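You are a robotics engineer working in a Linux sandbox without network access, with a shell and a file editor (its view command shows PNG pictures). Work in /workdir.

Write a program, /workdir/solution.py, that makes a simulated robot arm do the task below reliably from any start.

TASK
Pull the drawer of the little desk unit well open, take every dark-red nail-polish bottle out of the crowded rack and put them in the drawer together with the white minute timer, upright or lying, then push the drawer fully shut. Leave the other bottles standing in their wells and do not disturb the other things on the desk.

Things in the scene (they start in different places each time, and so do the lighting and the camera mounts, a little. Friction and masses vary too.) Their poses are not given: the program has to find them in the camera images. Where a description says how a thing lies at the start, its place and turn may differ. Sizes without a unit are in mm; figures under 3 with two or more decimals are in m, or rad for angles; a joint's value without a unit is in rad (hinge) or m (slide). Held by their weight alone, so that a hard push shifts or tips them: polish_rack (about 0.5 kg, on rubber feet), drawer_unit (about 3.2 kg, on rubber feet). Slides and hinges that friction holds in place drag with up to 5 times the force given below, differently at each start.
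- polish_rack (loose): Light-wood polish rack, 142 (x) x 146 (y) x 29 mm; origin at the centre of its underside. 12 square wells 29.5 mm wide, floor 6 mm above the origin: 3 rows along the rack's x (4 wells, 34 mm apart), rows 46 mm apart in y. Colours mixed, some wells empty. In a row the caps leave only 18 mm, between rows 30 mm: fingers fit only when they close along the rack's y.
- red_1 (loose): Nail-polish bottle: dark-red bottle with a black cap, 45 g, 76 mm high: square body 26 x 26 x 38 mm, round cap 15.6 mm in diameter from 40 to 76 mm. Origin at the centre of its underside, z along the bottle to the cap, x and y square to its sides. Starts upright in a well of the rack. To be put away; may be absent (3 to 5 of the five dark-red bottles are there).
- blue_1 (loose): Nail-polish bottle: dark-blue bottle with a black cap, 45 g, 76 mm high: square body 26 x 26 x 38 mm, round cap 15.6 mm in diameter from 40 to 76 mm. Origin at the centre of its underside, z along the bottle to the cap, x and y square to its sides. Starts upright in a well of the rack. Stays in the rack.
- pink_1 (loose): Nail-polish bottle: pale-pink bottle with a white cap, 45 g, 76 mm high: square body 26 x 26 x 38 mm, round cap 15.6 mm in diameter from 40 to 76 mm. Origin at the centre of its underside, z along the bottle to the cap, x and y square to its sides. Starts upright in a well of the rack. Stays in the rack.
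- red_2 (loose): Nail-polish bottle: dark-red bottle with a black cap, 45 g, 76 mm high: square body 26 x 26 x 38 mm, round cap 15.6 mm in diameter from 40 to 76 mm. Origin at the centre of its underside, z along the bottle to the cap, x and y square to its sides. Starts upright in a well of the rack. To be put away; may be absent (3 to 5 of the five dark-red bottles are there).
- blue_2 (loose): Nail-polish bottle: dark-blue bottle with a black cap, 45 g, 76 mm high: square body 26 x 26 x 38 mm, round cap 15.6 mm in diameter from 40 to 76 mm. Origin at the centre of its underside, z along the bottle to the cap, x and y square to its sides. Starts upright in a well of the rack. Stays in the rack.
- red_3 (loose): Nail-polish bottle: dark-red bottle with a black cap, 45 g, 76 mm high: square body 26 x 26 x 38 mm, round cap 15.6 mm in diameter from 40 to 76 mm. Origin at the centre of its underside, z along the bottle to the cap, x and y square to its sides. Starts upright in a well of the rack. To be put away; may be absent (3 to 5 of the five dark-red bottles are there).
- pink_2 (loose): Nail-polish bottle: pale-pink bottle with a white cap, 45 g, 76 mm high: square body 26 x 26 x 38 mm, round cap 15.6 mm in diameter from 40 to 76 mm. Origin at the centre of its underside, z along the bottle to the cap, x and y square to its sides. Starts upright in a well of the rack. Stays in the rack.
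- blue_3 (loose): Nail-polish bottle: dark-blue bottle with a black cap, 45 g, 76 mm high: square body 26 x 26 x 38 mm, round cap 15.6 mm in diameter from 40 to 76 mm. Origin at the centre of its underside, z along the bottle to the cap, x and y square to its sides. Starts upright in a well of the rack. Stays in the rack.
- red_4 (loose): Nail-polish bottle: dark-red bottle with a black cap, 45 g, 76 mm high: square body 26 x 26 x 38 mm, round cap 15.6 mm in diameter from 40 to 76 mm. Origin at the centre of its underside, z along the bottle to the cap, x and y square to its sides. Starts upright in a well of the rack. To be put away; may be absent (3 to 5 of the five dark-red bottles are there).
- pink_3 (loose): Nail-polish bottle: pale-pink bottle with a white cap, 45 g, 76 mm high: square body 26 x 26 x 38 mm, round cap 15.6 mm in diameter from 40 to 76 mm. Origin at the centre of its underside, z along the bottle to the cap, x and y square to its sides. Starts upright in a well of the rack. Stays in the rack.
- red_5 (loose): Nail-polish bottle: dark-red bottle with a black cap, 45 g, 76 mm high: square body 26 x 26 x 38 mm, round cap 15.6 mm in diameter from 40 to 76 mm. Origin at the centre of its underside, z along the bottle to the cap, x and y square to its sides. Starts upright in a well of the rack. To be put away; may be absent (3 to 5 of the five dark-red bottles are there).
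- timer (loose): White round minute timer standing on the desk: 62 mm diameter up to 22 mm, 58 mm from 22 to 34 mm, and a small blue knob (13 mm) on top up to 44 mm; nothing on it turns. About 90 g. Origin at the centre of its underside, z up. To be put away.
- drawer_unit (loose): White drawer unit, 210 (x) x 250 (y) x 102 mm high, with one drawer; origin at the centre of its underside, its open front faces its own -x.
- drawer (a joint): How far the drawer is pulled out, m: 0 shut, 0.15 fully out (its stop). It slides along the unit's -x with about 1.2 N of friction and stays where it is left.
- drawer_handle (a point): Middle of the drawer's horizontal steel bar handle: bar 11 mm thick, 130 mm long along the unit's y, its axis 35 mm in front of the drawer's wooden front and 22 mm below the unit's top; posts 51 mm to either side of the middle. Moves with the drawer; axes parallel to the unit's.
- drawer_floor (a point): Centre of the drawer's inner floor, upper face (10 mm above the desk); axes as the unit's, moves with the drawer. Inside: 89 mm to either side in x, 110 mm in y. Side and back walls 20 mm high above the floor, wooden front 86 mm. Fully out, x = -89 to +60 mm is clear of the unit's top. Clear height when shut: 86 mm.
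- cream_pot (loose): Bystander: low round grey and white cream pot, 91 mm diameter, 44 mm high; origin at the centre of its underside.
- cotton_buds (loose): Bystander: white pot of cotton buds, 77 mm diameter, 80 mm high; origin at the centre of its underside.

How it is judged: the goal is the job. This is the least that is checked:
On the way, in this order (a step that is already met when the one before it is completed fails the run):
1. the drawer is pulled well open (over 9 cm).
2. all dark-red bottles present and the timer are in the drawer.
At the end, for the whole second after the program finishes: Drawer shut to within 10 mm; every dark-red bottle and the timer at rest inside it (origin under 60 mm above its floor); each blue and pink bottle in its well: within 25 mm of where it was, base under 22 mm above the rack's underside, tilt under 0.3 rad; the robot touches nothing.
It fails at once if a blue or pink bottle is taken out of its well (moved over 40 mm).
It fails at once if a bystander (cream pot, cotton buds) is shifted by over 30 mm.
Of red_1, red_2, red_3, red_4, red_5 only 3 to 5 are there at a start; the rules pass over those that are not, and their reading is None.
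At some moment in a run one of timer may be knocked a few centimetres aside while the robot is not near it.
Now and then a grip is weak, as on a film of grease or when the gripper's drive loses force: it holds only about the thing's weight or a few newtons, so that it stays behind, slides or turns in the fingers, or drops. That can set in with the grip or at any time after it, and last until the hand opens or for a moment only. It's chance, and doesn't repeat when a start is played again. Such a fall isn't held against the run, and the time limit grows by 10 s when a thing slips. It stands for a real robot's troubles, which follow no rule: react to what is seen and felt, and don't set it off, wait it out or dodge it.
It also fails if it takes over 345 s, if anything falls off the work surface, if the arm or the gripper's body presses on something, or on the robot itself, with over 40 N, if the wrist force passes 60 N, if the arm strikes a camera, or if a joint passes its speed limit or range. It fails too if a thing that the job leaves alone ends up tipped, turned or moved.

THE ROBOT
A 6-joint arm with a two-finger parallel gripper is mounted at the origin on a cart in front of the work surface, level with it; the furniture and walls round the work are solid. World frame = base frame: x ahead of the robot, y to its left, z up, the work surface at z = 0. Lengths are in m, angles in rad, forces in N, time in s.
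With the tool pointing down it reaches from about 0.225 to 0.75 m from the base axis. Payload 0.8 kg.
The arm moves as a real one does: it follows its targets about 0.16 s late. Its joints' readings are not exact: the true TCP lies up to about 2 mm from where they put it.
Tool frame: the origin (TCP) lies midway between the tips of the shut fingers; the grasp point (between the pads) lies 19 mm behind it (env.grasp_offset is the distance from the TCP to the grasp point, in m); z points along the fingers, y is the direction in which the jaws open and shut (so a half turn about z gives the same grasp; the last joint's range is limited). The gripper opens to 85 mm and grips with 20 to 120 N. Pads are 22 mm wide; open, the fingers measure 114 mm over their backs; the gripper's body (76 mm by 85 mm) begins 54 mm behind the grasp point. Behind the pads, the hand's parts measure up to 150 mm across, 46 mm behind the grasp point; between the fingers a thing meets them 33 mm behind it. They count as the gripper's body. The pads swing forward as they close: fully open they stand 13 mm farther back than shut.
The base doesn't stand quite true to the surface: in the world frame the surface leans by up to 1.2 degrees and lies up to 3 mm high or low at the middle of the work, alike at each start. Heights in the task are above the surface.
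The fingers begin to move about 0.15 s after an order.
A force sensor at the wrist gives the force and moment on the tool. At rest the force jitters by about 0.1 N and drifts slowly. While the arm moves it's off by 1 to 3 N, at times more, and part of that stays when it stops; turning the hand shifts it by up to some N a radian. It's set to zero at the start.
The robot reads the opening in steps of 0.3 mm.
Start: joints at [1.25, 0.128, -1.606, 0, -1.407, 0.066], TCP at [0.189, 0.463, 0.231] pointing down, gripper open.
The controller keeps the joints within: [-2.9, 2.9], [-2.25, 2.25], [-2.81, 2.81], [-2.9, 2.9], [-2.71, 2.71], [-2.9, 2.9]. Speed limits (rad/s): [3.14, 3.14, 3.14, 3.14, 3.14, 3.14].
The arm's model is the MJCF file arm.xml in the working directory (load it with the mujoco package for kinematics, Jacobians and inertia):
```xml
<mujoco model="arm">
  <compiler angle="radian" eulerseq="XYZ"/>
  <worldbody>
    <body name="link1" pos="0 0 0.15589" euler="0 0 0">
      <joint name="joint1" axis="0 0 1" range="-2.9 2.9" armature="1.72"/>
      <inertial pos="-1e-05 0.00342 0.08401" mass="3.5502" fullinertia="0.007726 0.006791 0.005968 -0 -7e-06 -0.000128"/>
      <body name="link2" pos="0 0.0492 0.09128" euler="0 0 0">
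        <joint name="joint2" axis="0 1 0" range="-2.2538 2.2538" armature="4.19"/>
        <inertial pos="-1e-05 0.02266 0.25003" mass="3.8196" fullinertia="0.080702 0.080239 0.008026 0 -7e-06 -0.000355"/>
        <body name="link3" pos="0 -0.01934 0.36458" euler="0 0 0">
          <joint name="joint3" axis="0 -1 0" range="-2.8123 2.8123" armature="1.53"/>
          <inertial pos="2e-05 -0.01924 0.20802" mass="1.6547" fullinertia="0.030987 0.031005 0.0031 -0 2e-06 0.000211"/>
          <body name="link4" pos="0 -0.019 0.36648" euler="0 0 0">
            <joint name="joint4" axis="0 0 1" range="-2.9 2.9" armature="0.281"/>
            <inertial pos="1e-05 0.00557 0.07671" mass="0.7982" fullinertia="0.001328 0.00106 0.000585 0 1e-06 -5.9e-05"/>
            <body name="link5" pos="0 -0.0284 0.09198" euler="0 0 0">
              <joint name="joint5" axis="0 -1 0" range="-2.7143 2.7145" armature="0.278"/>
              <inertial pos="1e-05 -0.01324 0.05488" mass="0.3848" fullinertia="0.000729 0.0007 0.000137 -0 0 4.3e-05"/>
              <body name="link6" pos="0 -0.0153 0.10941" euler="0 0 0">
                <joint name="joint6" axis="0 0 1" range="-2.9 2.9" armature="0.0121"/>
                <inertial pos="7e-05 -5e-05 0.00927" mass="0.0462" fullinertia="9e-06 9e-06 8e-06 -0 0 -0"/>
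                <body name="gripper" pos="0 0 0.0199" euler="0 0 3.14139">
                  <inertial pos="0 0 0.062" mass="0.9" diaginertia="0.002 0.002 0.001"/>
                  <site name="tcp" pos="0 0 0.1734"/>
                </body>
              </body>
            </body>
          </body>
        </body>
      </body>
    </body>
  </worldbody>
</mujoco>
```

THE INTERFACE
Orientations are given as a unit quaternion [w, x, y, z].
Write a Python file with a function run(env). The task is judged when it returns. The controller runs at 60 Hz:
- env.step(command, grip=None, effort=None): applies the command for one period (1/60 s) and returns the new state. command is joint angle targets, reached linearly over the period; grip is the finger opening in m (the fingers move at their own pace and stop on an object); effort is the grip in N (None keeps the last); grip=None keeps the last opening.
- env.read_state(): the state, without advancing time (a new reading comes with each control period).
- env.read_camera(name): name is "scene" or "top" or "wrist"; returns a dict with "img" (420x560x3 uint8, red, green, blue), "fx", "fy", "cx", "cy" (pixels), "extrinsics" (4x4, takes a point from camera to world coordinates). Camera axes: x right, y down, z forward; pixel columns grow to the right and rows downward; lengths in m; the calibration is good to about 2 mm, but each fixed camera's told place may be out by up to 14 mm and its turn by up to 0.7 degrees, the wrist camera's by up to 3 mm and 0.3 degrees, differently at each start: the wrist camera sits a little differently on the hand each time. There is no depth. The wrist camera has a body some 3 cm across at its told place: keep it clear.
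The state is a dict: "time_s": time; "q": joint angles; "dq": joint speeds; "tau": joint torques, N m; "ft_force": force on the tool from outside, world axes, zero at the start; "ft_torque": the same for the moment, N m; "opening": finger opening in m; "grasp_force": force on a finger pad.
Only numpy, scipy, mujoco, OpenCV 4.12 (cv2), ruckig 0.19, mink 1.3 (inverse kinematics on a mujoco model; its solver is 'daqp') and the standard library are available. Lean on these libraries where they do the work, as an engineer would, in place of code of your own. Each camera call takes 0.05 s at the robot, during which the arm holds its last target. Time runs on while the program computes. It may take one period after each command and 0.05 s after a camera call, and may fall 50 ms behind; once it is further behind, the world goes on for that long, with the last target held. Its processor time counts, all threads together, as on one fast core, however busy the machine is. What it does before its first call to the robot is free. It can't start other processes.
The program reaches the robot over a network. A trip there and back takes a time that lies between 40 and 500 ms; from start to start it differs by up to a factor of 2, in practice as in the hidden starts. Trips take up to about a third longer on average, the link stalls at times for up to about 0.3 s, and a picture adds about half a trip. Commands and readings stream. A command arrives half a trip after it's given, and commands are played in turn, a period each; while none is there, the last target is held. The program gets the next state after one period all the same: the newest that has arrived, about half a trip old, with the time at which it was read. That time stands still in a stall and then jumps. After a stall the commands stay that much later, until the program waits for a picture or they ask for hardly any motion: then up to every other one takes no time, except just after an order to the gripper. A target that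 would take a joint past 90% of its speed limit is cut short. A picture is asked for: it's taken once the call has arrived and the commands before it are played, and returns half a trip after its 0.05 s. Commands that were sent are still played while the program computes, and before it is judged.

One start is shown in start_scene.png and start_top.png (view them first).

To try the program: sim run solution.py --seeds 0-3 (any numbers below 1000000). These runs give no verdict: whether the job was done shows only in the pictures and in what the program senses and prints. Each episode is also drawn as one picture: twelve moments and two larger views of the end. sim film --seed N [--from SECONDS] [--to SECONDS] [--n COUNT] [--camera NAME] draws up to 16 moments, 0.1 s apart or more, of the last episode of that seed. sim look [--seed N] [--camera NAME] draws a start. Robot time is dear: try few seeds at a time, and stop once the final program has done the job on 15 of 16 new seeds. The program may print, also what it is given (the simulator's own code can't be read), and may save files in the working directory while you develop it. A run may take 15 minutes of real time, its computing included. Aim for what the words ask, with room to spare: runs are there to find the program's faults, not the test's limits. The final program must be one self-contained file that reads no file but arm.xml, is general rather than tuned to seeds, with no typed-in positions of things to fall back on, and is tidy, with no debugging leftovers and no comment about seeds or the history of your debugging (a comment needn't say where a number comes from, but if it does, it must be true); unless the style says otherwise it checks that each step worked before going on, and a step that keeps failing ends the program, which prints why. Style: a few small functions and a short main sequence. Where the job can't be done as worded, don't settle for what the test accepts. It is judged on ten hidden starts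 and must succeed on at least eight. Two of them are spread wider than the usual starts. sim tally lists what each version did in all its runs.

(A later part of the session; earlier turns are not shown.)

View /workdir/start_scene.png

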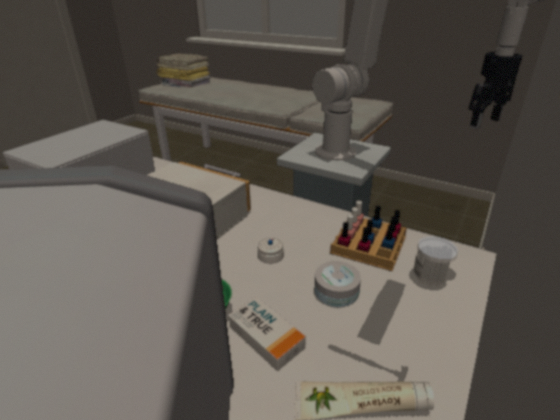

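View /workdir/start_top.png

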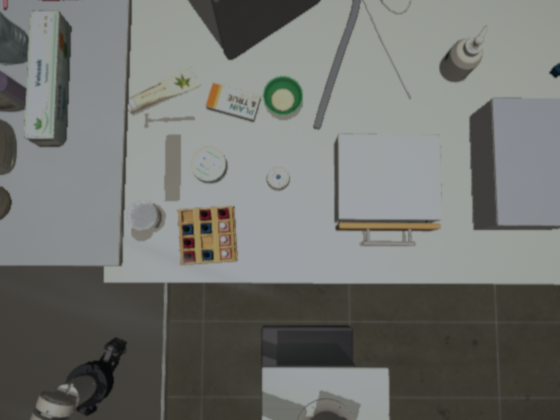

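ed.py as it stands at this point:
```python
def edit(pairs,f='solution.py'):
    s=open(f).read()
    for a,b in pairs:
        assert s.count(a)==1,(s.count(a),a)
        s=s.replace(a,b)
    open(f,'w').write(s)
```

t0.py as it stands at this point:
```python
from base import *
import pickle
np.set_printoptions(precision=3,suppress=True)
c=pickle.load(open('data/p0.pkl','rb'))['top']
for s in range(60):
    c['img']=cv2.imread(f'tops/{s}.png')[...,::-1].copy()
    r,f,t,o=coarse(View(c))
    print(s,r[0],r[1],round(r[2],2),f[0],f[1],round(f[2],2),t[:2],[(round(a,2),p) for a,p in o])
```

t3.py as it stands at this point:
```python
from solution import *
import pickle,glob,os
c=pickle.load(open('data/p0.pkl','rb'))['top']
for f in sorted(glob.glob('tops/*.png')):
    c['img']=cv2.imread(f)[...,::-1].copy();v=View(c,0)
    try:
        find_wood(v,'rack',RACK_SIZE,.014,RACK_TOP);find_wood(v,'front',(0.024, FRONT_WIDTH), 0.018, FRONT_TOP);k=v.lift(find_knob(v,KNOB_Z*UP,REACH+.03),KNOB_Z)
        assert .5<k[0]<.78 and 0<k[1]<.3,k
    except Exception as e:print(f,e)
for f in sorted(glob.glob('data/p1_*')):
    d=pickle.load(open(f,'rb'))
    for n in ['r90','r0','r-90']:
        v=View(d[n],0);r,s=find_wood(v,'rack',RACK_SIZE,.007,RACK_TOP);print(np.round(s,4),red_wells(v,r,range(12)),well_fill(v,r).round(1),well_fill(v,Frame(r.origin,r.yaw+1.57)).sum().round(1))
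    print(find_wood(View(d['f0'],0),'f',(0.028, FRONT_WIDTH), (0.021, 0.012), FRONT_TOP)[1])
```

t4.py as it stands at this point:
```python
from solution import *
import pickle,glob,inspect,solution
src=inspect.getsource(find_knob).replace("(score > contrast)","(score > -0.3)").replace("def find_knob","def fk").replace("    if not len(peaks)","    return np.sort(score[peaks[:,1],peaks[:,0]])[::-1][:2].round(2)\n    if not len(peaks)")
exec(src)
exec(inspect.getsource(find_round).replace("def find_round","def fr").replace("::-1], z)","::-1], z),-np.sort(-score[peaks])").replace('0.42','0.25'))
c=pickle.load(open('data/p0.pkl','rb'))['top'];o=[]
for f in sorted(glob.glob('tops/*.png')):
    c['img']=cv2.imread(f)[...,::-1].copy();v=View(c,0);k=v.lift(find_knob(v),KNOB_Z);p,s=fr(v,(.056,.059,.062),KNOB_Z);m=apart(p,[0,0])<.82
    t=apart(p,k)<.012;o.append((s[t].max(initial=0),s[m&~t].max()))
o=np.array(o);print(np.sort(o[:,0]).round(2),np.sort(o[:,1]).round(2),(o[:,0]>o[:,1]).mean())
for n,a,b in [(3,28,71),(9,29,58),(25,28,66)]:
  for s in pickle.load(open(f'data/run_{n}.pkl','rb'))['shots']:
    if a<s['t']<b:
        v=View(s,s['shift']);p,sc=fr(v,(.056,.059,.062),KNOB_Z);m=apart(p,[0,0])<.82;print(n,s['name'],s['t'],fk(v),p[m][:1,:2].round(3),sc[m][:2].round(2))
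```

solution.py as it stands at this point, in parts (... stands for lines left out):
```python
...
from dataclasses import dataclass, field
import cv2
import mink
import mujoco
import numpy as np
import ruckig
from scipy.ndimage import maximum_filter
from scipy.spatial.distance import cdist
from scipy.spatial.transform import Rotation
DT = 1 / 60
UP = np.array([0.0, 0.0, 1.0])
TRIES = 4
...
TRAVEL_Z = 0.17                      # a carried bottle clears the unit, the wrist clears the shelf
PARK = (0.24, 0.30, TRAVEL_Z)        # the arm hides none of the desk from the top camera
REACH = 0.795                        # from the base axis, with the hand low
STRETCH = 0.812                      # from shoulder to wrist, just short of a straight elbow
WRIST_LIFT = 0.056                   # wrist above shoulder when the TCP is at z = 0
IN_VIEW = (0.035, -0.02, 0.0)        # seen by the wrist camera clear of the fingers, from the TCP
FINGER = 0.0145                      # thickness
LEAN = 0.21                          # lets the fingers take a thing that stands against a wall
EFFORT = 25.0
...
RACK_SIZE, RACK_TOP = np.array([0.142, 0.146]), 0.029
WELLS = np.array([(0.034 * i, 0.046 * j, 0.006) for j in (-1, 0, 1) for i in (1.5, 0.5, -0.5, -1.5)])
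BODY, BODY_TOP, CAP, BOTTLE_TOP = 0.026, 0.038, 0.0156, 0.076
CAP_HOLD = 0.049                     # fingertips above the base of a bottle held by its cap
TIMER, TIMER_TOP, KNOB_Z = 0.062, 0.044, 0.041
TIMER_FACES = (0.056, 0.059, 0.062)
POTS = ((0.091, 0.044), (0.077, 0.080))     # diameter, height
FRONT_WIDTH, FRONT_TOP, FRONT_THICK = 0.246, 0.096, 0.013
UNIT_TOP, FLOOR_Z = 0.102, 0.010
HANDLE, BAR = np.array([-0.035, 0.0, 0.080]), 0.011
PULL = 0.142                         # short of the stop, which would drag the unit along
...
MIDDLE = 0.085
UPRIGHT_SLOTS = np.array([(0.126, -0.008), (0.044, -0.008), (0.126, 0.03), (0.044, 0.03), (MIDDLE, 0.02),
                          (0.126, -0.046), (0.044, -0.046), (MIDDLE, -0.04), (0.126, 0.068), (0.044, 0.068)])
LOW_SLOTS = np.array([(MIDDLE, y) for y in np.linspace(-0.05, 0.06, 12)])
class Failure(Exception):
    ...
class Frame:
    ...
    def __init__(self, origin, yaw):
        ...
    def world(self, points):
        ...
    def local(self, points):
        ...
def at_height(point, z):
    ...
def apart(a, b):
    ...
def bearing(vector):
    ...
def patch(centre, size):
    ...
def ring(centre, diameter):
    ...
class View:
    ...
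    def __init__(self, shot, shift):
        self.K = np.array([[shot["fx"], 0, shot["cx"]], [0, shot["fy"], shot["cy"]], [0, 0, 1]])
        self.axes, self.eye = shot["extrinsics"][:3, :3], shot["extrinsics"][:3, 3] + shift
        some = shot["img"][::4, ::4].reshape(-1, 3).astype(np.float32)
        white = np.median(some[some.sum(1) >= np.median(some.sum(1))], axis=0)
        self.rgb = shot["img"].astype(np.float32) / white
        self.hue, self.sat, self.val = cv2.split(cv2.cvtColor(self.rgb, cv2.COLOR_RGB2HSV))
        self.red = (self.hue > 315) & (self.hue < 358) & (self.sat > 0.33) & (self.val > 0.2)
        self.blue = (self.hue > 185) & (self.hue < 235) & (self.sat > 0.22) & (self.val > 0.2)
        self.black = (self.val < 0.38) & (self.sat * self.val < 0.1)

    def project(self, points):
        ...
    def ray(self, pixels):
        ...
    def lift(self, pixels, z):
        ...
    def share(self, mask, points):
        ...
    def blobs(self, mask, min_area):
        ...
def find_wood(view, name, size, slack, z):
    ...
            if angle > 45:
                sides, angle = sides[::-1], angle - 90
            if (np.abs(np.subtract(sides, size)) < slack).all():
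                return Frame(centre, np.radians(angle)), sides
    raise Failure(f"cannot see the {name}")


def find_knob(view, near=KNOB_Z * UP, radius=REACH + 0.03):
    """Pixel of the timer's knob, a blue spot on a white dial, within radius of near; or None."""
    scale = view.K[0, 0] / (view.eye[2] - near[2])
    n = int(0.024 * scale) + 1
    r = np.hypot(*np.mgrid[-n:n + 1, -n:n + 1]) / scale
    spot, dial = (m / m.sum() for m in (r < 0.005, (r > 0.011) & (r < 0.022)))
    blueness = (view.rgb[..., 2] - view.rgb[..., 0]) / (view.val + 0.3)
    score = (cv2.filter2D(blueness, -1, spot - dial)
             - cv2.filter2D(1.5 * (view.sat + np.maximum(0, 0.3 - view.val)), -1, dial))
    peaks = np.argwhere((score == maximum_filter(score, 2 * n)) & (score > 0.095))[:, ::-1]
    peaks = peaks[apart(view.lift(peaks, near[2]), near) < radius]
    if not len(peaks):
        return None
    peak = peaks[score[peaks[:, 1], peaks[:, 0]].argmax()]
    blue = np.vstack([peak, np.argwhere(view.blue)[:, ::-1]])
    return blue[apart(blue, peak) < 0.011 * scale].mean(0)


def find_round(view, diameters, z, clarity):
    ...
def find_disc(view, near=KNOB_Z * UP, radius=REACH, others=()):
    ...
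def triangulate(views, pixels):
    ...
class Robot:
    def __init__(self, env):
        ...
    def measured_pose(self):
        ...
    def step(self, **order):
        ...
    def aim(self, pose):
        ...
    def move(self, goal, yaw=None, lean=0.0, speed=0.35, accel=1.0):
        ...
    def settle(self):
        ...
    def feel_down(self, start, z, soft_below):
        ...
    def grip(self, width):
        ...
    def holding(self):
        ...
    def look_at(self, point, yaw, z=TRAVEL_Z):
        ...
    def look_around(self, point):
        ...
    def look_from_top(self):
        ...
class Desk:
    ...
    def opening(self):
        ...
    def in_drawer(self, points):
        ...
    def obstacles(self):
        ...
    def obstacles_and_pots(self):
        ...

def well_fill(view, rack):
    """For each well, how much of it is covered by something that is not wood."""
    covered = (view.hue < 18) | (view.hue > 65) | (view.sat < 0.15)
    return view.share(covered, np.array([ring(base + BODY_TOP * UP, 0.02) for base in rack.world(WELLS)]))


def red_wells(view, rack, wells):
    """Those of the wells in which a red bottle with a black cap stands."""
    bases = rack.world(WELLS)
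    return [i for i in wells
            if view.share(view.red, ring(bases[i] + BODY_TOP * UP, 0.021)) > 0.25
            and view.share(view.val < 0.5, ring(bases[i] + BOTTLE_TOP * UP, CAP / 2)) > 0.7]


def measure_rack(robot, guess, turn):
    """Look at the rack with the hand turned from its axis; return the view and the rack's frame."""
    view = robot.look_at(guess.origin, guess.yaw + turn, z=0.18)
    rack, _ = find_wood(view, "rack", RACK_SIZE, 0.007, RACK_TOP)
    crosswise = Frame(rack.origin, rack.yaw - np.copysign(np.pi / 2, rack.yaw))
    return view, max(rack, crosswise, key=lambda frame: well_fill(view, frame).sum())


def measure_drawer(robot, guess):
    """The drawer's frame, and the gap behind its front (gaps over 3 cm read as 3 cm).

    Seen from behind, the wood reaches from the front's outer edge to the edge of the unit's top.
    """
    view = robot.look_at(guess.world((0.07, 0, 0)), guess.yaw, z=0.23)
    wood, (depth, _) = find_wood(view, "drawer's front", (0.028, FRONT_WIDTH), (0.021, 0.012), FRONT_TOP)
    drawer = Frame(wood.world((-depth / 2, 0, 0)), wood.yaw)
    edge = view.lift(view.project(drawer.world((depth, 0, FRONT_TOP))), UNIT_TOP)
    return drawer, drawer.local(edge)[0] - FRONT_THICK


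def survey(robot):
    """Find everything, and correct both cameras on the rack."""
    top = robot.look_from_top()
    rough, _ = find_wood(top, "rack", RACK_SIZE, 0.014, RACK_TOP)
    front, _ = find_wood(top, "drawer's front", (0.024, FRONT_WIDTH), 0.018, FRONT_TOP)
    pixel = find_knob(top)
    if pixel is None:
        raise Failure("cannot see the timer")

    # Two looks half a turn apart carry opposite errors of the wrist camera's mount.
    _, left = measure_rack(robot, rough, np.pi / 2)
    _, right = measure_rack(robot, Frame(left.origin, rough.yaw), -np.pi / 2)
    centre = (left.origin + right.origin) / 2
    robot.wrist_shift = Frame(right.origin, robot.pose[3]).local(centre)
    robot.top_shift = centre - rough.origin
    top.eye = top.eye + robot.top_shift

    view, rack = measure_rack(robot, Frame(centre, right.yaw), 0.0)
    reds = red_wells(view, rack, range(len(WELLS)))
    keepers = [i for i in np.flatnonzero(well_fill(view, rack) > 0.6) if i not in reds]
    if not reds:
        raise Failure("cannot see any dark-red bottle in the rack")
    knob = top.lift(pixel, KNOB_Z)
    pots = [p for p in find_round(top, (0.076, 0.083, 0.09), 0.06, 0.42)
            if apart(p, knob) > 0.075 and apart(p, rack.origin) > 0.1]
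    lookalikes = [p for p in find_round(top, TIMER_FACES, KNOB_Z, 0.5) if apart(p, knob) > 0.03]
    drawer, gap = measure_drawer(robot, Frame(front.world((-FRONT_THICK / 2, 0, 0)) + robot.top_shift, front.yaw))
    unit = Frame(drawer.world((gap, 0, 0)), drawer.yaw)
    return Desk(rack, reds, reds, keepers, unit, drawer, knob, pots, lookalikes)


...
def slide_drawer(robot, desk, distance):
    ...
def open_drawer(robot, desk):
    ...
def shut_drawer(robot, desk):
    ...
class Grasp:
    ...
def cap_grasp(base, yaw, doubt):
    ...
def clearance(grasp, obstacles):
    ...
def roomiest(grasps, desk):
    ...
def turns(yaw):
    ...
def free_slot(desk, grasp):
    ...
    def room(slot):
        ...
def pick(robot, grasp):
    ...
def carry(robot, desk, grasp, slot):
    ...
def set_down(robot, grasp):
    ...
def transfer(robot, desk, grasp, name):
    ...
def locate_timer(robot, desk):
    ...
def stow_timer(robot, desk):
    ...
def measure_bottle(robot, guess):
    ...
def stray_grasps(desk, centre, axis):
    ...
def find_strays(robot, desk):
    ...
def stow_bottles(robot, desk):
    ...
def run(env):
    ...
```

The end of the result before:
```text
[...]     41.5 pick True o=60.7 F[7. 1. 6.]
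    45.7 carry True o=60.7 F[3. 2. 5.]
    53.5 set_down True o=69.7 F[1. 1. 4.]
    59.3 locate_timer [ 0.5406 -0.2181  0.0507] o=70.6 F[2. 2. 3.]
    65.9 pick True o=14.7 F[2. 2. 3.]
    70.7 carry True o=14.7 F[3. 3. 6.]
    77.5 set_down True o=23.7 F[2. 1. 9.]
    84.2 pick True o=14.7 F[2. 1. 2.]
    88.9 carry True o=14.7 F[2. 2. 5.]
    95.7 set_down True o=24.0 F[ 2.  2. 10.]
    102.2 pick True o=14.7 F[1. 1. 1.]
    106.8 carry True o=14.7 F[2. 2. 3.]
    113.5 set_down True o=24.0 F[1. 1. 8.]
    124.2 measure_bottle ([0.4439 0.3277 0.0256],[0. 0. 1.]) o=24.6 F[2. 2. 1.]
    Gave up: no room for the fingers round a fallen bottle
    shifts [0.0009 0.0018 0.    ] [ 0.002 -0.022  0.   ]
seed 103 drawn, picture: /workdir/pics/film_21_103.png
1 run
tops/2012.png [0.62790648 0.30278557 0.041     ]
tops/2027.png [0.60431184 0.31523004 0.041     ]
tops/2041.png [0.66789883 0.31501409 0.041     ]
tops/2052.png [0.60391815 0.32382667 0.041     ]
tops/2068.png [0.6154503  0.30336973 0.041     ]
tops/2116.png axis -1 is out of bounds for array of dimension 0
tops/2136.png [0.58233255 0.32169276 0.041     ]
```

```bash
cd /workdir; python3 - <<'E'
from solution import *
import pickle
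np.set_printoptions(precision=4,suppress=True,linewidth=190)
D=pickle.load(open('data/run_101.pkl','rb'));L=np.array(D['log']);print(L[(L[:,0]>178)&(L[:,0]<194)][::30][:,[0,1,3,6,8,9,10]].T)
for s in D['shots']:
    if round(s['t']) in (16,29,187,196):
        w,sz=find_wood(View(s,s['shift']),'',(0.028, FRONT_WIDTH), (0.021, 0.012), FRONT_TOP);print(s['t'],w.world((-sz[0]/2,0,0)),w.world((sz[0]/2,0,0)),sz,w.yaw)
a=[s['img'] for s in D['shots'][-3:]]
S=pickle.load(open('data/run_103.pkl','rb'))['shots'];b=[]
for s in [S[3],S[-4],S[-1]]:
    v=View(s,s['shift']);im=s['img'].copy();im[v.red]=(0,255,0);b.append(im);a.append(s['img']);print([np.percentile(x[v.red],[5,50,95]) for x in (v.hue,v.sat,v.val)])
c=[cv2.imread(f'tops/{i}.png')[...,::-1] for i in (2116,2052,2136)]
cv2.imwrite('pics/m0.png',np.vstack([np.hstack(x) for x in (a[:3],a[3:],b,c)])[...,::-1])
E
```

View /workdir/pics/m0.png

```text
[[178.0167 178.55   179.0417 179.5167 180.0417 180.5583 181.05   181.5417 182.0417 182.4833 183.0333 183.525  184.0167 184.525  185.0417 185.55   186.0583 186.55   187.575  188.0917
  188.5917 188.9833 189.5917 190.0667 190.575  191.075  191.6    192.075  192.6    193.0833 193.5917]
 [  0.3043   0.3043   0.3043   0.31     0.3351   0.3701   0.4051   0.435    0.4457   0.4457   0.4437   0.4437   0.4437   0.4512   0.478    0.5049   0.5143   0.5143   0.5075   0.4808
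    0.4539   0.4434   0.4434   0.4434   0.4434   0.4476   0.4501   0.4501   0.4481   0.4481   0.4481]
 [  0.1012   0.066    0.066    0.066    0.066    0.066    0.066    0.066    0.066    0.066    0.066    0.0676   0.1383   0.1496   0.1838   0.2181   0.23     0.23     0.2215   0.1875
    0.1533   0.1397   0.0962   0.066    0.066    0.066    0.066    0.066    0.066    0.0722   0.1399]
 [ -1.876   -1.2695  -1.2549  -1.4075  -4.529   -4.0933  -4.6499  -4.0747  -4.0921  -4.4866  -4.3833  -1.5159  -1.1516  -1.4882  -1.9168   1.0752   4.19     4.239    4.158    4.0114
    1.3302  -1.0305  -1.5381  -1.5743  -1.5508  -1.5065  -3.5142  -3.9462  -4.1294  -1.4637  -2.1931]
 [  0.5407   0.9491  -0.0497   0.2755   0.9422  -1.1244   1.9752   3.1935   3.3438   3.1441   2.7956   0.0944   0.1562  -0.0599   0.3311   0.2978  -0.646    0.1918   0.147    0.168
    1.3137  -0.2999   0.1178   0.3641  -0.5365   0.2941   1.456   -1.3144  -1.7666   0.1479  -0.4582]
 [  0.027    0.027    0.027    0.0149   0.0149   0.0149   0.0149   0.0149   0.0149   0.0149   0.0149   0.024    0.024    0.024    0.024    0.024    0.024    0.024    0.024    0.027
    0.027    0.027    0.027    0.027    0.027    0.0149   0.0149   0.0149   0.0149   0.024    0.024 ]
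 [  0.       0.       0.       0.       1.4973   1.5463   1.5742   1.5475   1.4602   1.3411   1.3472   0.       0.       0.       0.       0.       0.       0.       0.       0.
    0.       0.       0.       0.       0.       0.       1.1434   1.3153   1.3143   0.       0.    ]]
15.8083 [ 0.4753 -0.0985  0.    ] [ 0.4884 -0.0988  0.    ] (0.013059698976576328, 0.24388089776039124) -0.02972154355555682
28.9 [ 0.3393 -0.0933  0.    ] [ 0.3772 -0.0944  0.    ] (0.037912946194410324, 0.24517586827278137) -0.029788388898917807
186.6917 [ 0.4784 -0.0987  0.    ] [ 0.4928 -0.099   0.    ] (0.014418745413422585, 0.24437382817268372) -0.024482706217207446
196.3417 [ 0.4831 -0.099   0.    ] [ 0.4971 -0.0993  0.    ] (0.01394605915993452, 0.24412231147289276) -0.024545290502824307
[array([351.1127, 354.0977, 357.2735]), array([0.3682, 0.4947, 0.57  ]), array([0.3611, 0.5833, 0.662 ])]
[array([338.9633, 343.3419, 347.9184]), array([0.3577, 0.4195, 0.7913]), array([0.3118, 0.8471, 0.9647])]
[array([352.0338, 354.0967, 357.6301]), array([0.3905, 0.4633, 0.5006]), array([0.5442, 0.615 , 0.6637])]
```

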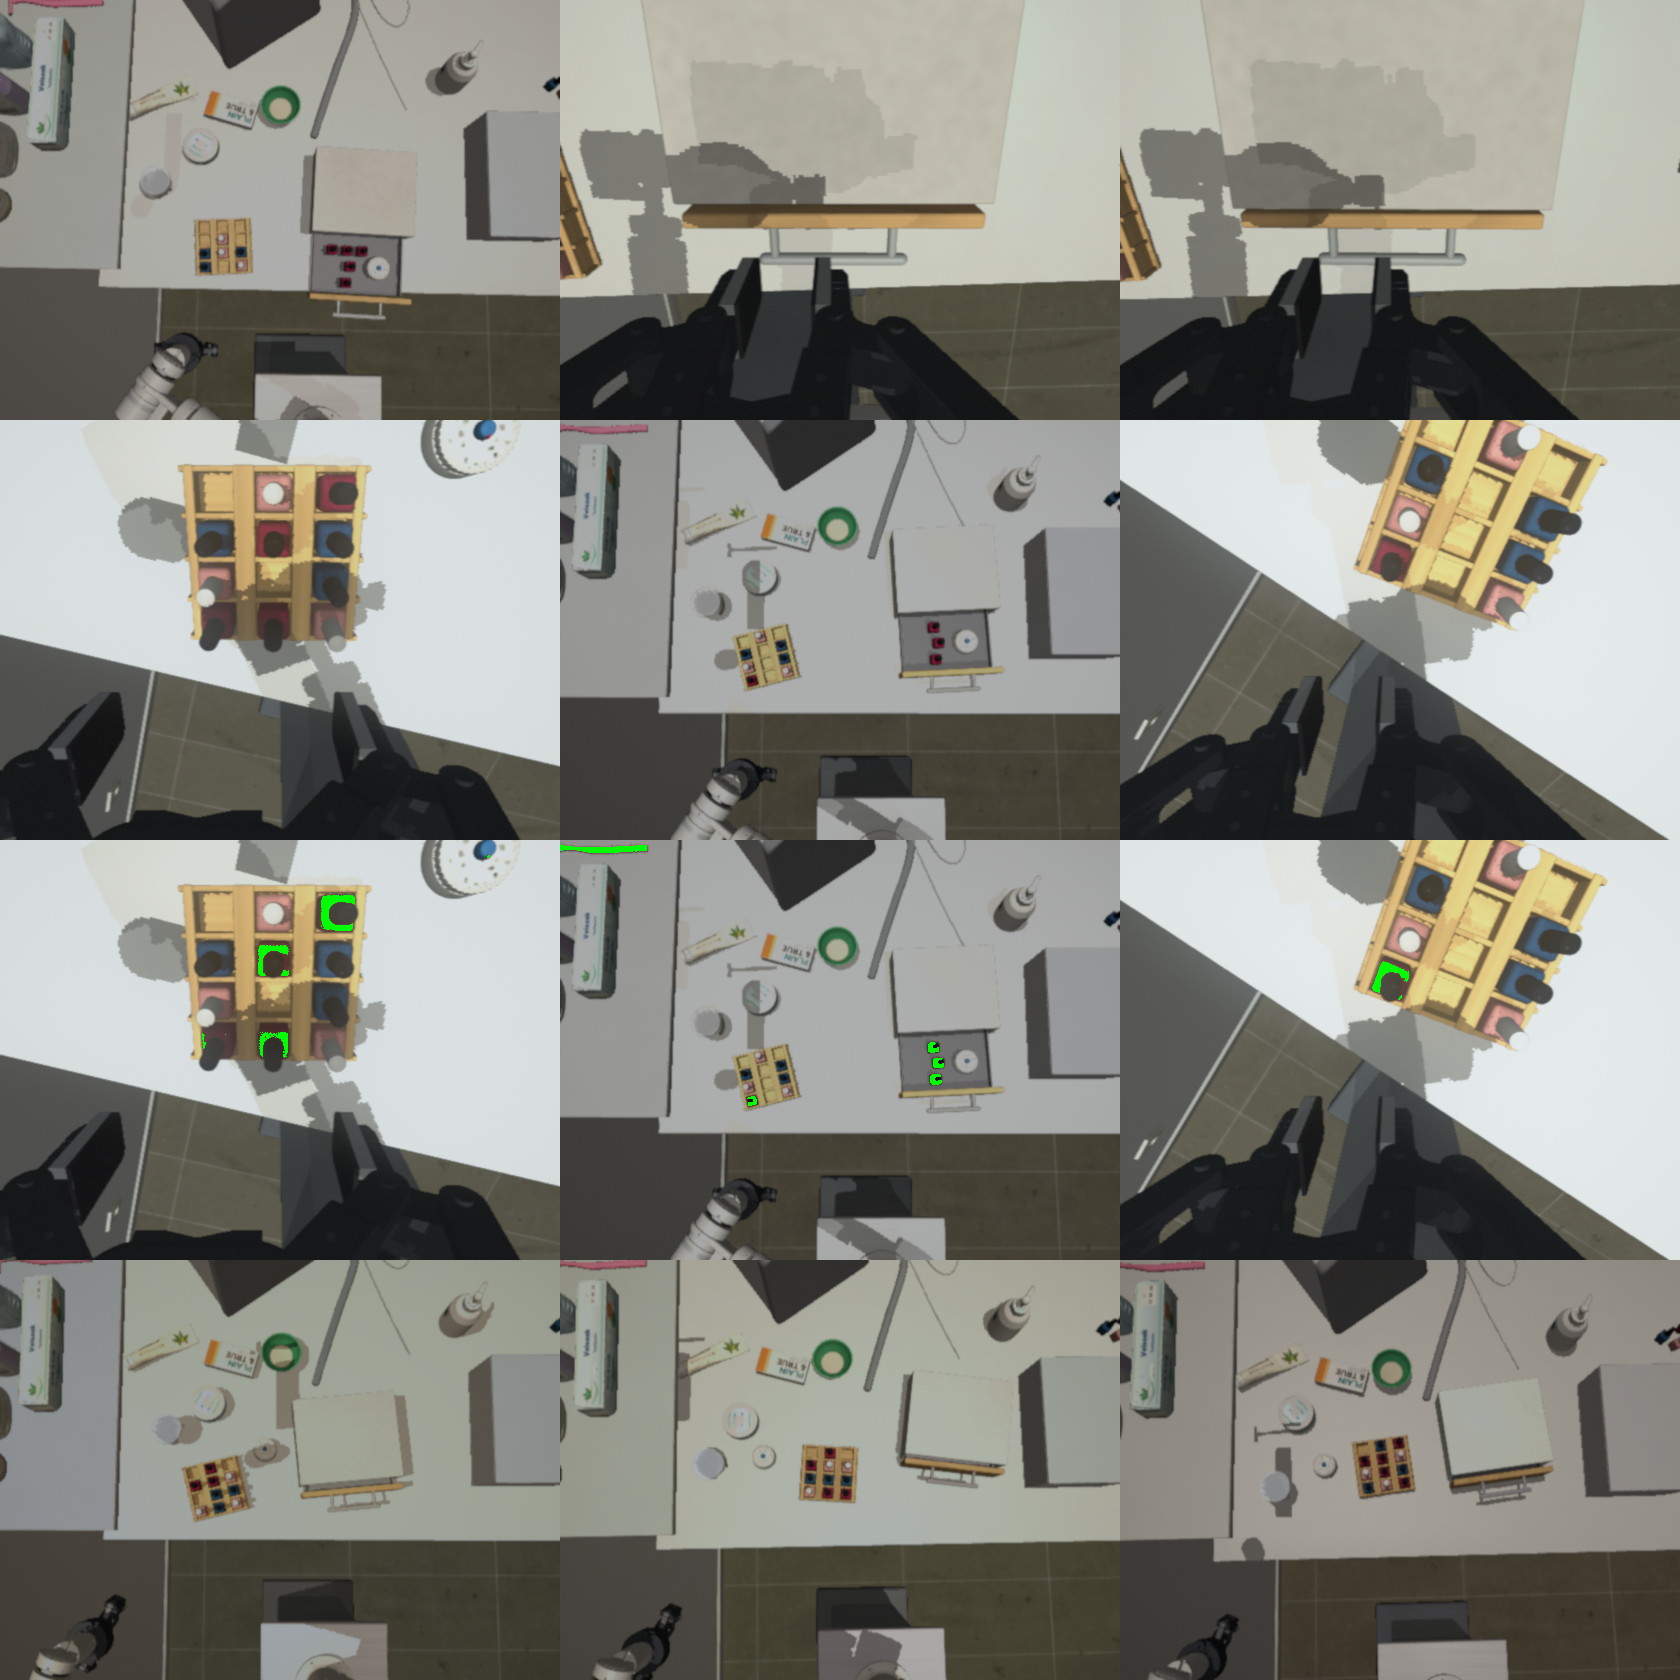

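```bash
cd /workdir; cat > t6.py <<'E'
from solution import *
import pickle,glob,inspect
np.set_printoptions(precision=3,suppress=True,linewidth=190)
c=pickle.load(open('data/p0.pkl','rb'))['top'];V=[]
for f in sorted(glob.glob('tops/*.png')):
    c['img']=cv2.imread(f)[...,::-1].copy();V.append(View(c,0))
base=inspect.getsource(find_knob).replace("(score > 0.095)","(score > -0.3)").replace("def find_knob","def fk").replace("    if not len(peaks)","    return np.sort(score[peaks[:,1],peaks[:,0]])[::-1][:2]\n    if not len(peaks)")
old="cv2.filter2D(1.5 * (view.sat + np.maximum(0, 0.3 - view.val)), -1, dial)"
for pen in [old,"cv2.filter2D(2 * (np.maximum(0,view.sat-.08) + np.maximum(0, 0.3 - view.val)), -1, dial)","cv2.filter2D(3 * (np.maximum(0,view.sat-.1) + np.maximum(0, 0.3 - view.val)), -1, dial)",
  "1.0*np.sqrt(np.maximum(0,cv2.filter2D(blueness**2,-1,dial)-cv2.filter2D(blueness,-1,dial)**2))-cv2.filter2D(2 * (np.maximum(0,view.sat-.12) + np.maximum(0, 0.3 - view.val)), -1, dial)"]:
    exec(base.replace(old,pen));o=np.array([fk(v) for v in V]);print(np.sort(o[:,0])[:6],np.sort(o[:,1])[-6:],np.sort(o[:,0]-o[:,1])[:4])
del V
rows=[]
for f in sorted(glob.glob('data/run_*')):
    S=pickle.load(open(f,'rb'))['shots'];g=[]
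    for s in S[1:4]:
        v=View(s,s['shift']);r,_=find_wood(v,'',RACK_SIZE,.007,RACK_TOP)
        for b in r.world(WELLS):
            p=np.rint(v.project(ring(b+BODY_TOP*UP,.021))).astype(int);q=np.rint(v.project(ring(b+BOTTLE_TOP*UP,CAP/2))).astype(int)
            px=v.rgb[p[:,1],p[:,0]];px=px[np.argsort(-v.sat[p[:,1],p[:,0]])[:12]];h=cv2.cvtColor(np.median(px,0)[None,None],cv2.COLOR_RGB2HSV)[0,0]
            rows.append([(h[0]+60)%360-60,h[1],h[2],np.median(v.val[q[:,1],q[:,0]]),np.median((v.sat*v.val)[q[:,1],q[:,0]])])
    for s in S[4:]:
        if abs(s['extrinsics'][2,3]-.3716)<.003:
            v=View(s,s['shift']);w,sz=find_wood(v,'',(0.028, FRONT_WIDTH), (0.021, 0.012), FRONT_TOP);d=Frame(w.world((-sz[0]/2,0,0)),w.yaw)
            x,y=np.meshgrid(np.arange(.008,.06,.0005),np.linspace(-.1,.1,60));p=v.project(d.world(np.dstack([x,y,x*0+UNIT_TOP]))).astype(np.float32)
            pr=np.gradient(np.log(cv2.remap(v.rgb[...,2],p,None,cv2.INTER_LINEAR)+.2).mean(0))
            g.append((round(float(x[0,pr.argmax()]*1e3-13),1),round(float(pr.max()),2),round(float(d.local(v.lift(v.project(d.world((sz[0],0,FRONT_TOP))),UNIT_TOP))[0]*1e3-13),1)))
    print(f,g)
R=np.array(rows)
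for n,m in [('red',(R[:,0]<19)&(R[:,3]<.38)),('pink',(R[:,0]<19)&(R[:,3]>=.38)),('wood',(R[:,0]>=19)&(R[:,0]<80)),('blue',R[:,0]>80)]:print(n,m.sum(),'\n',np.percentile(R[m],[0,3,50,97,100],axis=0).T)
E
python3 t6.py
```

```text
[0.075 0.099 0.104 0.107 0.11  0.118] [0.081 0.082 0.082 0.083 0.085 0.086] [0.054 0.085 0.092 0.096]
[0.116 0.141 0.15  0.158 0.158 0.16 ] [0.114 0.115 0.115 0.115 0.117 0.119] [0.055 0.059 0.087 0.09 ]
[0.116 0.141 0.155 0.158 0.158 0.16 ] [0.115 0.115 0.116 0.118 0.119 0.119] [0.054 0.058 0.078 0.086]
[0.11  0.126 0.141 0.149 0.154 0.155] [0.092 0.092 0.093 0.094 0.094 0.096] [0.069 0.071 0.092 0.093]
data/run_1.pkl [(13.0, 0.16, 12.3), (27.0, 0.14, 26.8), (0.5, 0.11, -0.1)]
data/run_100.pkl [(6.0, 0.18, 5.1), (27.5, 0.16, 26.9), (0.5, 0.12, -0.1)]
data/run_101.pkl [(18.5, 0.18, 2.3), (27.0, 0.08, 26.6), (10.0, 0.18, 3.7), (5.5, 0.18, 3.2)]
data/run_102.pkl [(10.0, 0.18, 9.7), (25.0, 0.16, 24.8), (0.0, 0.11, -0.3)]
data/run_103.pkl [(3.5, 0.13, 3.1), (27.0, 0.08, 26.0)]
data/run_14.pkl [(11.0, 0.17, 10.0), (27.5, 0.1, 26.8), (0.5, 0.12, -0.2)]
data/run_23.pkl [(10.5, 0.21, 10.4), (28.0, 0.17, 27.7), (0.5, 0.12, -0.1)]
data/run_25.pkl [(10.0, 0.21, 9.3), (25.5, 0.01, 27.6), (0.5, 0.16, -0.2)]
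data/run_3.pkl [(4.5, 0.19, 4.0), (30.5, 0.09, 27.1), (1.0, 0.13, 0.7)]
data/run_4.pkl [(2.5, 0.09, 2.3), (26.0, 0.13, 25.8), (0.0, 0.08, -0.2)]
data/run_59.pkl [(8.0, 0.21, 3.2), (28.5, 0.11, 26.6), (3.5, 0.21, 3.1), (0.0, 0.14, -0.2)]
data/run_9.pkl [(16.0, 0.14, 15.4), (27.0, 0.16, 26.8), (15.0, 0.16, 13.7), (15.0, 0.15, 14.6), (15.5, 0.14, 14.6), (15.5, 0.15, 15.2)]
red 141 
 [[-20.88  -20.292 -14.198  -5.13    2.481]
 [  0.294   0.414   0.65    0.746   0.754]
 [  0.302   0.363   0.58    0.674   0.691]
 [  0.113   0.116   0.208   0.358   0.374]
 [  0.004   0.007   0.024   0.088   0.1  ]]
pink 108 
 [[-0.023  0.655  3.058 11.651 12.526]
 [ 0.287  0.292  0.317  0.42   0.424]
 [ 0.456  0.473  0.893  0.991  1.005]
 [ 0.511  0.518  1.007  1.096  1.111]
 [ 0.005  0.007  0.023  0.093  0.13 ]]
wood 75 
 [[27.095 29.599 33.775 36.738 37.353]
 [ 0.369  0.384  0.429  0.522  0.526]
 [ 0.467  0.486  0.921  1.051  1.089]
 [ 0.426  0.454  0.657  1.074  1.114]
 [ 0.005  0.037  0.279  0.466  0.496]]
blue 108 
 [[204.502 205.94  209.639 220.547 227.349]
 [  0.15    0.242   0.518   0.619   0.632]
 [  0.275   0.316   0.495   0.555   0.563]
 [  0.111   0.117   0.205   0.346   0.364]
 [  0.004   0.007   0.025   0.064   0.09 ]]
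```

```bash
cd /workdir; python3 - <<'E'
from ed import edit
def block(a,b,new):
    s=open('solution.py').read();i=s.index(a);j=s.index(b,i);open('solution.py','w').write(s[:i]+new+s[j:])
block("def red_wells","def measure_rack",'''def red_wells(view, rack, wells):
    """Those of the wells that hold a reddish bottle with a black cap (pink ones have white caps)."""
    reddish = ((view.hue > 315) | (view.hue < 16)) & (view.sat > 0.2)
    bases = rack.world(WELLS)
    return [i for i in wells
            if view.share(reddish, ring(bases[i] + BODY_TOP * UP, 0.021)) > 0.4
            and view.share(view.black, ring(bases[i] + BOTTLE_TOP * UP, CAP / 2)) > 0.5]


''')
block("def measure_drawer","def survey",'''def measure_drawer(robot, guess):
    """The drawer's frame, and the gap behind its front (true only up to 25 mm).

    Seen from behind, the wood reaches from the front's outer edge to the unit's lighter top.
    """
    view = robot.look_at(guess.world((0.07, 0, 0)), guess.yaw, z=0.23)
    wood, (depth, _) = find_wood(view, "drawer's front", (0.028, FRONT_WIDTH), (0.021, 0.012), FRONT_TOP)
    drawer = Frame(wood.world((-depth / 2, 0, 0)), wood.yaw)
    x, y = np.meshgrid(np.arange(0.008, 0.05, 0.0005), np.linspace(-0.1, 0.1, 60))
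    pixels = view.project(drawer.world(np.dstack([x, y, np.full_like(x, UNIT_TOP)])))
    light = cv2.remap(view.rgb[..., 2], pixels.astype(np.float32), None, cv2.INTER_LINEAR)
    rise = np.gradient(np.log(light + 0.2).mean(0))
    return drawer, x[0, rise.argmax()] - FRONT_THICK


''')
edit([("self.val < 0.38) & (self.sat * self.val < 0.1)","self.val < 0.44) & (self.sat * self.val < 0.13)"),
("self.hue < 358) & (self.sat > 0.33)","self.hue < 359) & (self.sat > 0.3)"),
("_, left = measure","left_view, left = measure"),("_, right = measure","right_view, right = measure"),
("    reds = red_wells(view, rack, range(len(WELLS)))\n","""    votes = [i for look in ((view, rack), (left_view, left), (right_view, right))
             for i in red_wells(*look, range(len(WELLS)))]
    reds = sorted({i for i in votes if votes.count(i) >= 2})
"""),
("""    score = (cv2.filter2D(blueness, -1, spot - dial)
             - cv2.filter2D(1.5 * (view.sat + np.maximum(0, 0.3 - view.val)), -1, dial))
""","""    not_white = np.maximum(0, view.sat - 0.08) + np.maximum(0, 0.3 - view.val)
    score = cv2.filter2D(blueness, -1, spot - dial) - 2 * cv2.filter2D(not_white, -1, dial)
"""),
])
E
cat > t7.py <<'E'
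from solution import *
import pickle,glob,inspect,collections
np.set_printoptions(precision=3,suppress=True,linewidth=190)
exec(inspect.getsource(find_knob).replace("(score > 0.095)","(score > 0.06)").replace("def find_knob","def fk").replace("    if not len(peaks)","    return [(score[p[1],p[0]],cv2.filter2D(view.blue.astype(np.float32),-1,spot)[p[1],p[0]]) for p in peaks if 30<p[0]<530 and 30<p[1]<250]\n    if not len(peaks)"))
K=[]
for f in sorted(glob.glob('data/run_*')):
    S=pickle.load(open(f,'rb'))['shots'];o=[]
    for i,s in enumerate(S):
        if s['name']=='top':continue
        v=View(s,s['shift']);K+=fk(v)
        if i in(1,2,3): r,_=find_wood(v,'',RACK_SIZE,.007,RACK_TOP);o.append(red_wells(v,r,range(12)));e=v.eye
        elif i>3 and apart(v.eye,e)<.003:o.append(red_wells(v,r,range(12)))
    print(f,o)
K=np.array(K);K=K[np.argsort(K[:,0])];print(K[K[:,0]<.24].T)
c=pickle.load(open('data/p0.pkl','rb'))['top'];n=[]
for f in sorted(glob.glob('tops/*.png')):
    c['img']=cv2.imread(f)[...,::-1].copy();v=View(c,0);p=v.lift(v.blobs(v.red,1.5e-4),.04);n.append(int((apart(p,[0,0])<REACH).sum()))
    if not 3<=n[-1]<=5:print(f,n[-1])
print(collections.Counter(n))
E
python3 t7.py
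```

```text
data/run_1.pkl [[0, 5, 7, 9, 11], [0, 5, 7, 9, 11], [0, 5, 7, 9, 11], [0, 5, 7, 9, 11], [0, 5, 7, 9, 11], [5, 7, 9, 11], [7, 9, 11], [9, 11], [11], []]
data/run_100.pkl [[2, 5, 7, 9], [2, 5, 7, 9], [2, 5, 7, 9], [2, 5, 7, 9], [5, 7, 9], [7, 9], [9], []]
data/run_101.pkl [[0, 1, 4, 7, 9], [0, 1, 4, 7, 9], [0, 1, 4, 7, 9], [0, 1, 4, 7, 9], [1, 4, 7, 9], [4, 7, 9], [7, 9], [9], []]
data/run_102.pkl [[7, 10, 11], [7, 10, 11], [7, 10, 11], [7, 10, 11], [10, 11], [11], []]
data/run_103.pkl [[0, 5, 7, 11], [0, 5, 7, 11], [0, 5, 7, 11], [0, 5, 7, 11], [5, 7, 11], [7, 11], [11]]
data/run_14.pkl [[1, 6, 7, 9], [1, 6, 7, 9], [1, 6, 7, 9], [1, 6, 7, 9], [6, 7, 9], [7, 9], [9], []]
data/run_23.pkl [[3, 4, 6, 9], [3, 4, 6, 9], [3, 4, 6, 9], [3, 4, 6, 9], [4, 6, 9], [6, 9], [9], []]
data/run_25.pkl [[0, 6, 9], [0, 6, 9], [0, 6, 9], [0, 6, 9], [0, 6, 9], [0, 9], [0], [0], []]
data/run_3.pkl [[1, 7, 11], [1, 7, 11], [1, 7, 11], [1, 7, 11], [7, 11], [7, 11], [11], [], []]
data/run_4.pkl [[1, 5, 9, 11], [1, 5, 9, 11], [1, 5, 9, 11], [1, 5, 9, 11], [5, 9, 11], [9, 11], [9, 11], [9, 11], [11], []]
data/run_59.pkl [[2, 4, 5, 10], [2, 4, 5, 10], [2, 4, 5, 10], [2, 4, 5, 10], [4, 5, 10], [5, 10], [10], []]
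data/run_9.pkl [[0, 2, 5, 11], [0, 2, 5, 11], [0, 2, 5, 11], [0, 2, 5, 11], [2, 5, 11], [2, 5, 11], [2, 11], [11], []]
[[ 0.06   0.06   0.062  0.063  0.064  0.064  0.064  0.066  0.066  0.066  0.066  0.067  0.068  0.068  0.069  0.07   0.071  0.072  0.072  0.073  0.073  0.075  0.076  0.077  0.079  0.08
   0.081  0.084  0.085  0.093  0.096  0.096  0.097  0.152  0.167  0.184  0.19   0.2    0.204  0.223  0.227  0.231  0.234]
 [ 0.028  0.     0.     0.    -0.     1.    -0.     0.     0.     0.014  0.     0.387  0.139  0.     0.117  0.197  0.     0.193  0.207  0.207  0.186  1.     0.117  0.131  0.124  0.
  -0.     0.182  0.2    0.146  0.207  0.179  0.204  1.     1.     0.89   0.986  1.     1.     1.     0.959  0.979  1.   ]]
tops/2004.png 0
tops/2068.png 2
tops/2073.png 2
tops/2134.png 1
Counter({4: 76, 5: 65, 3: 55, 2: 2, 0: 1, 1: 1})
```

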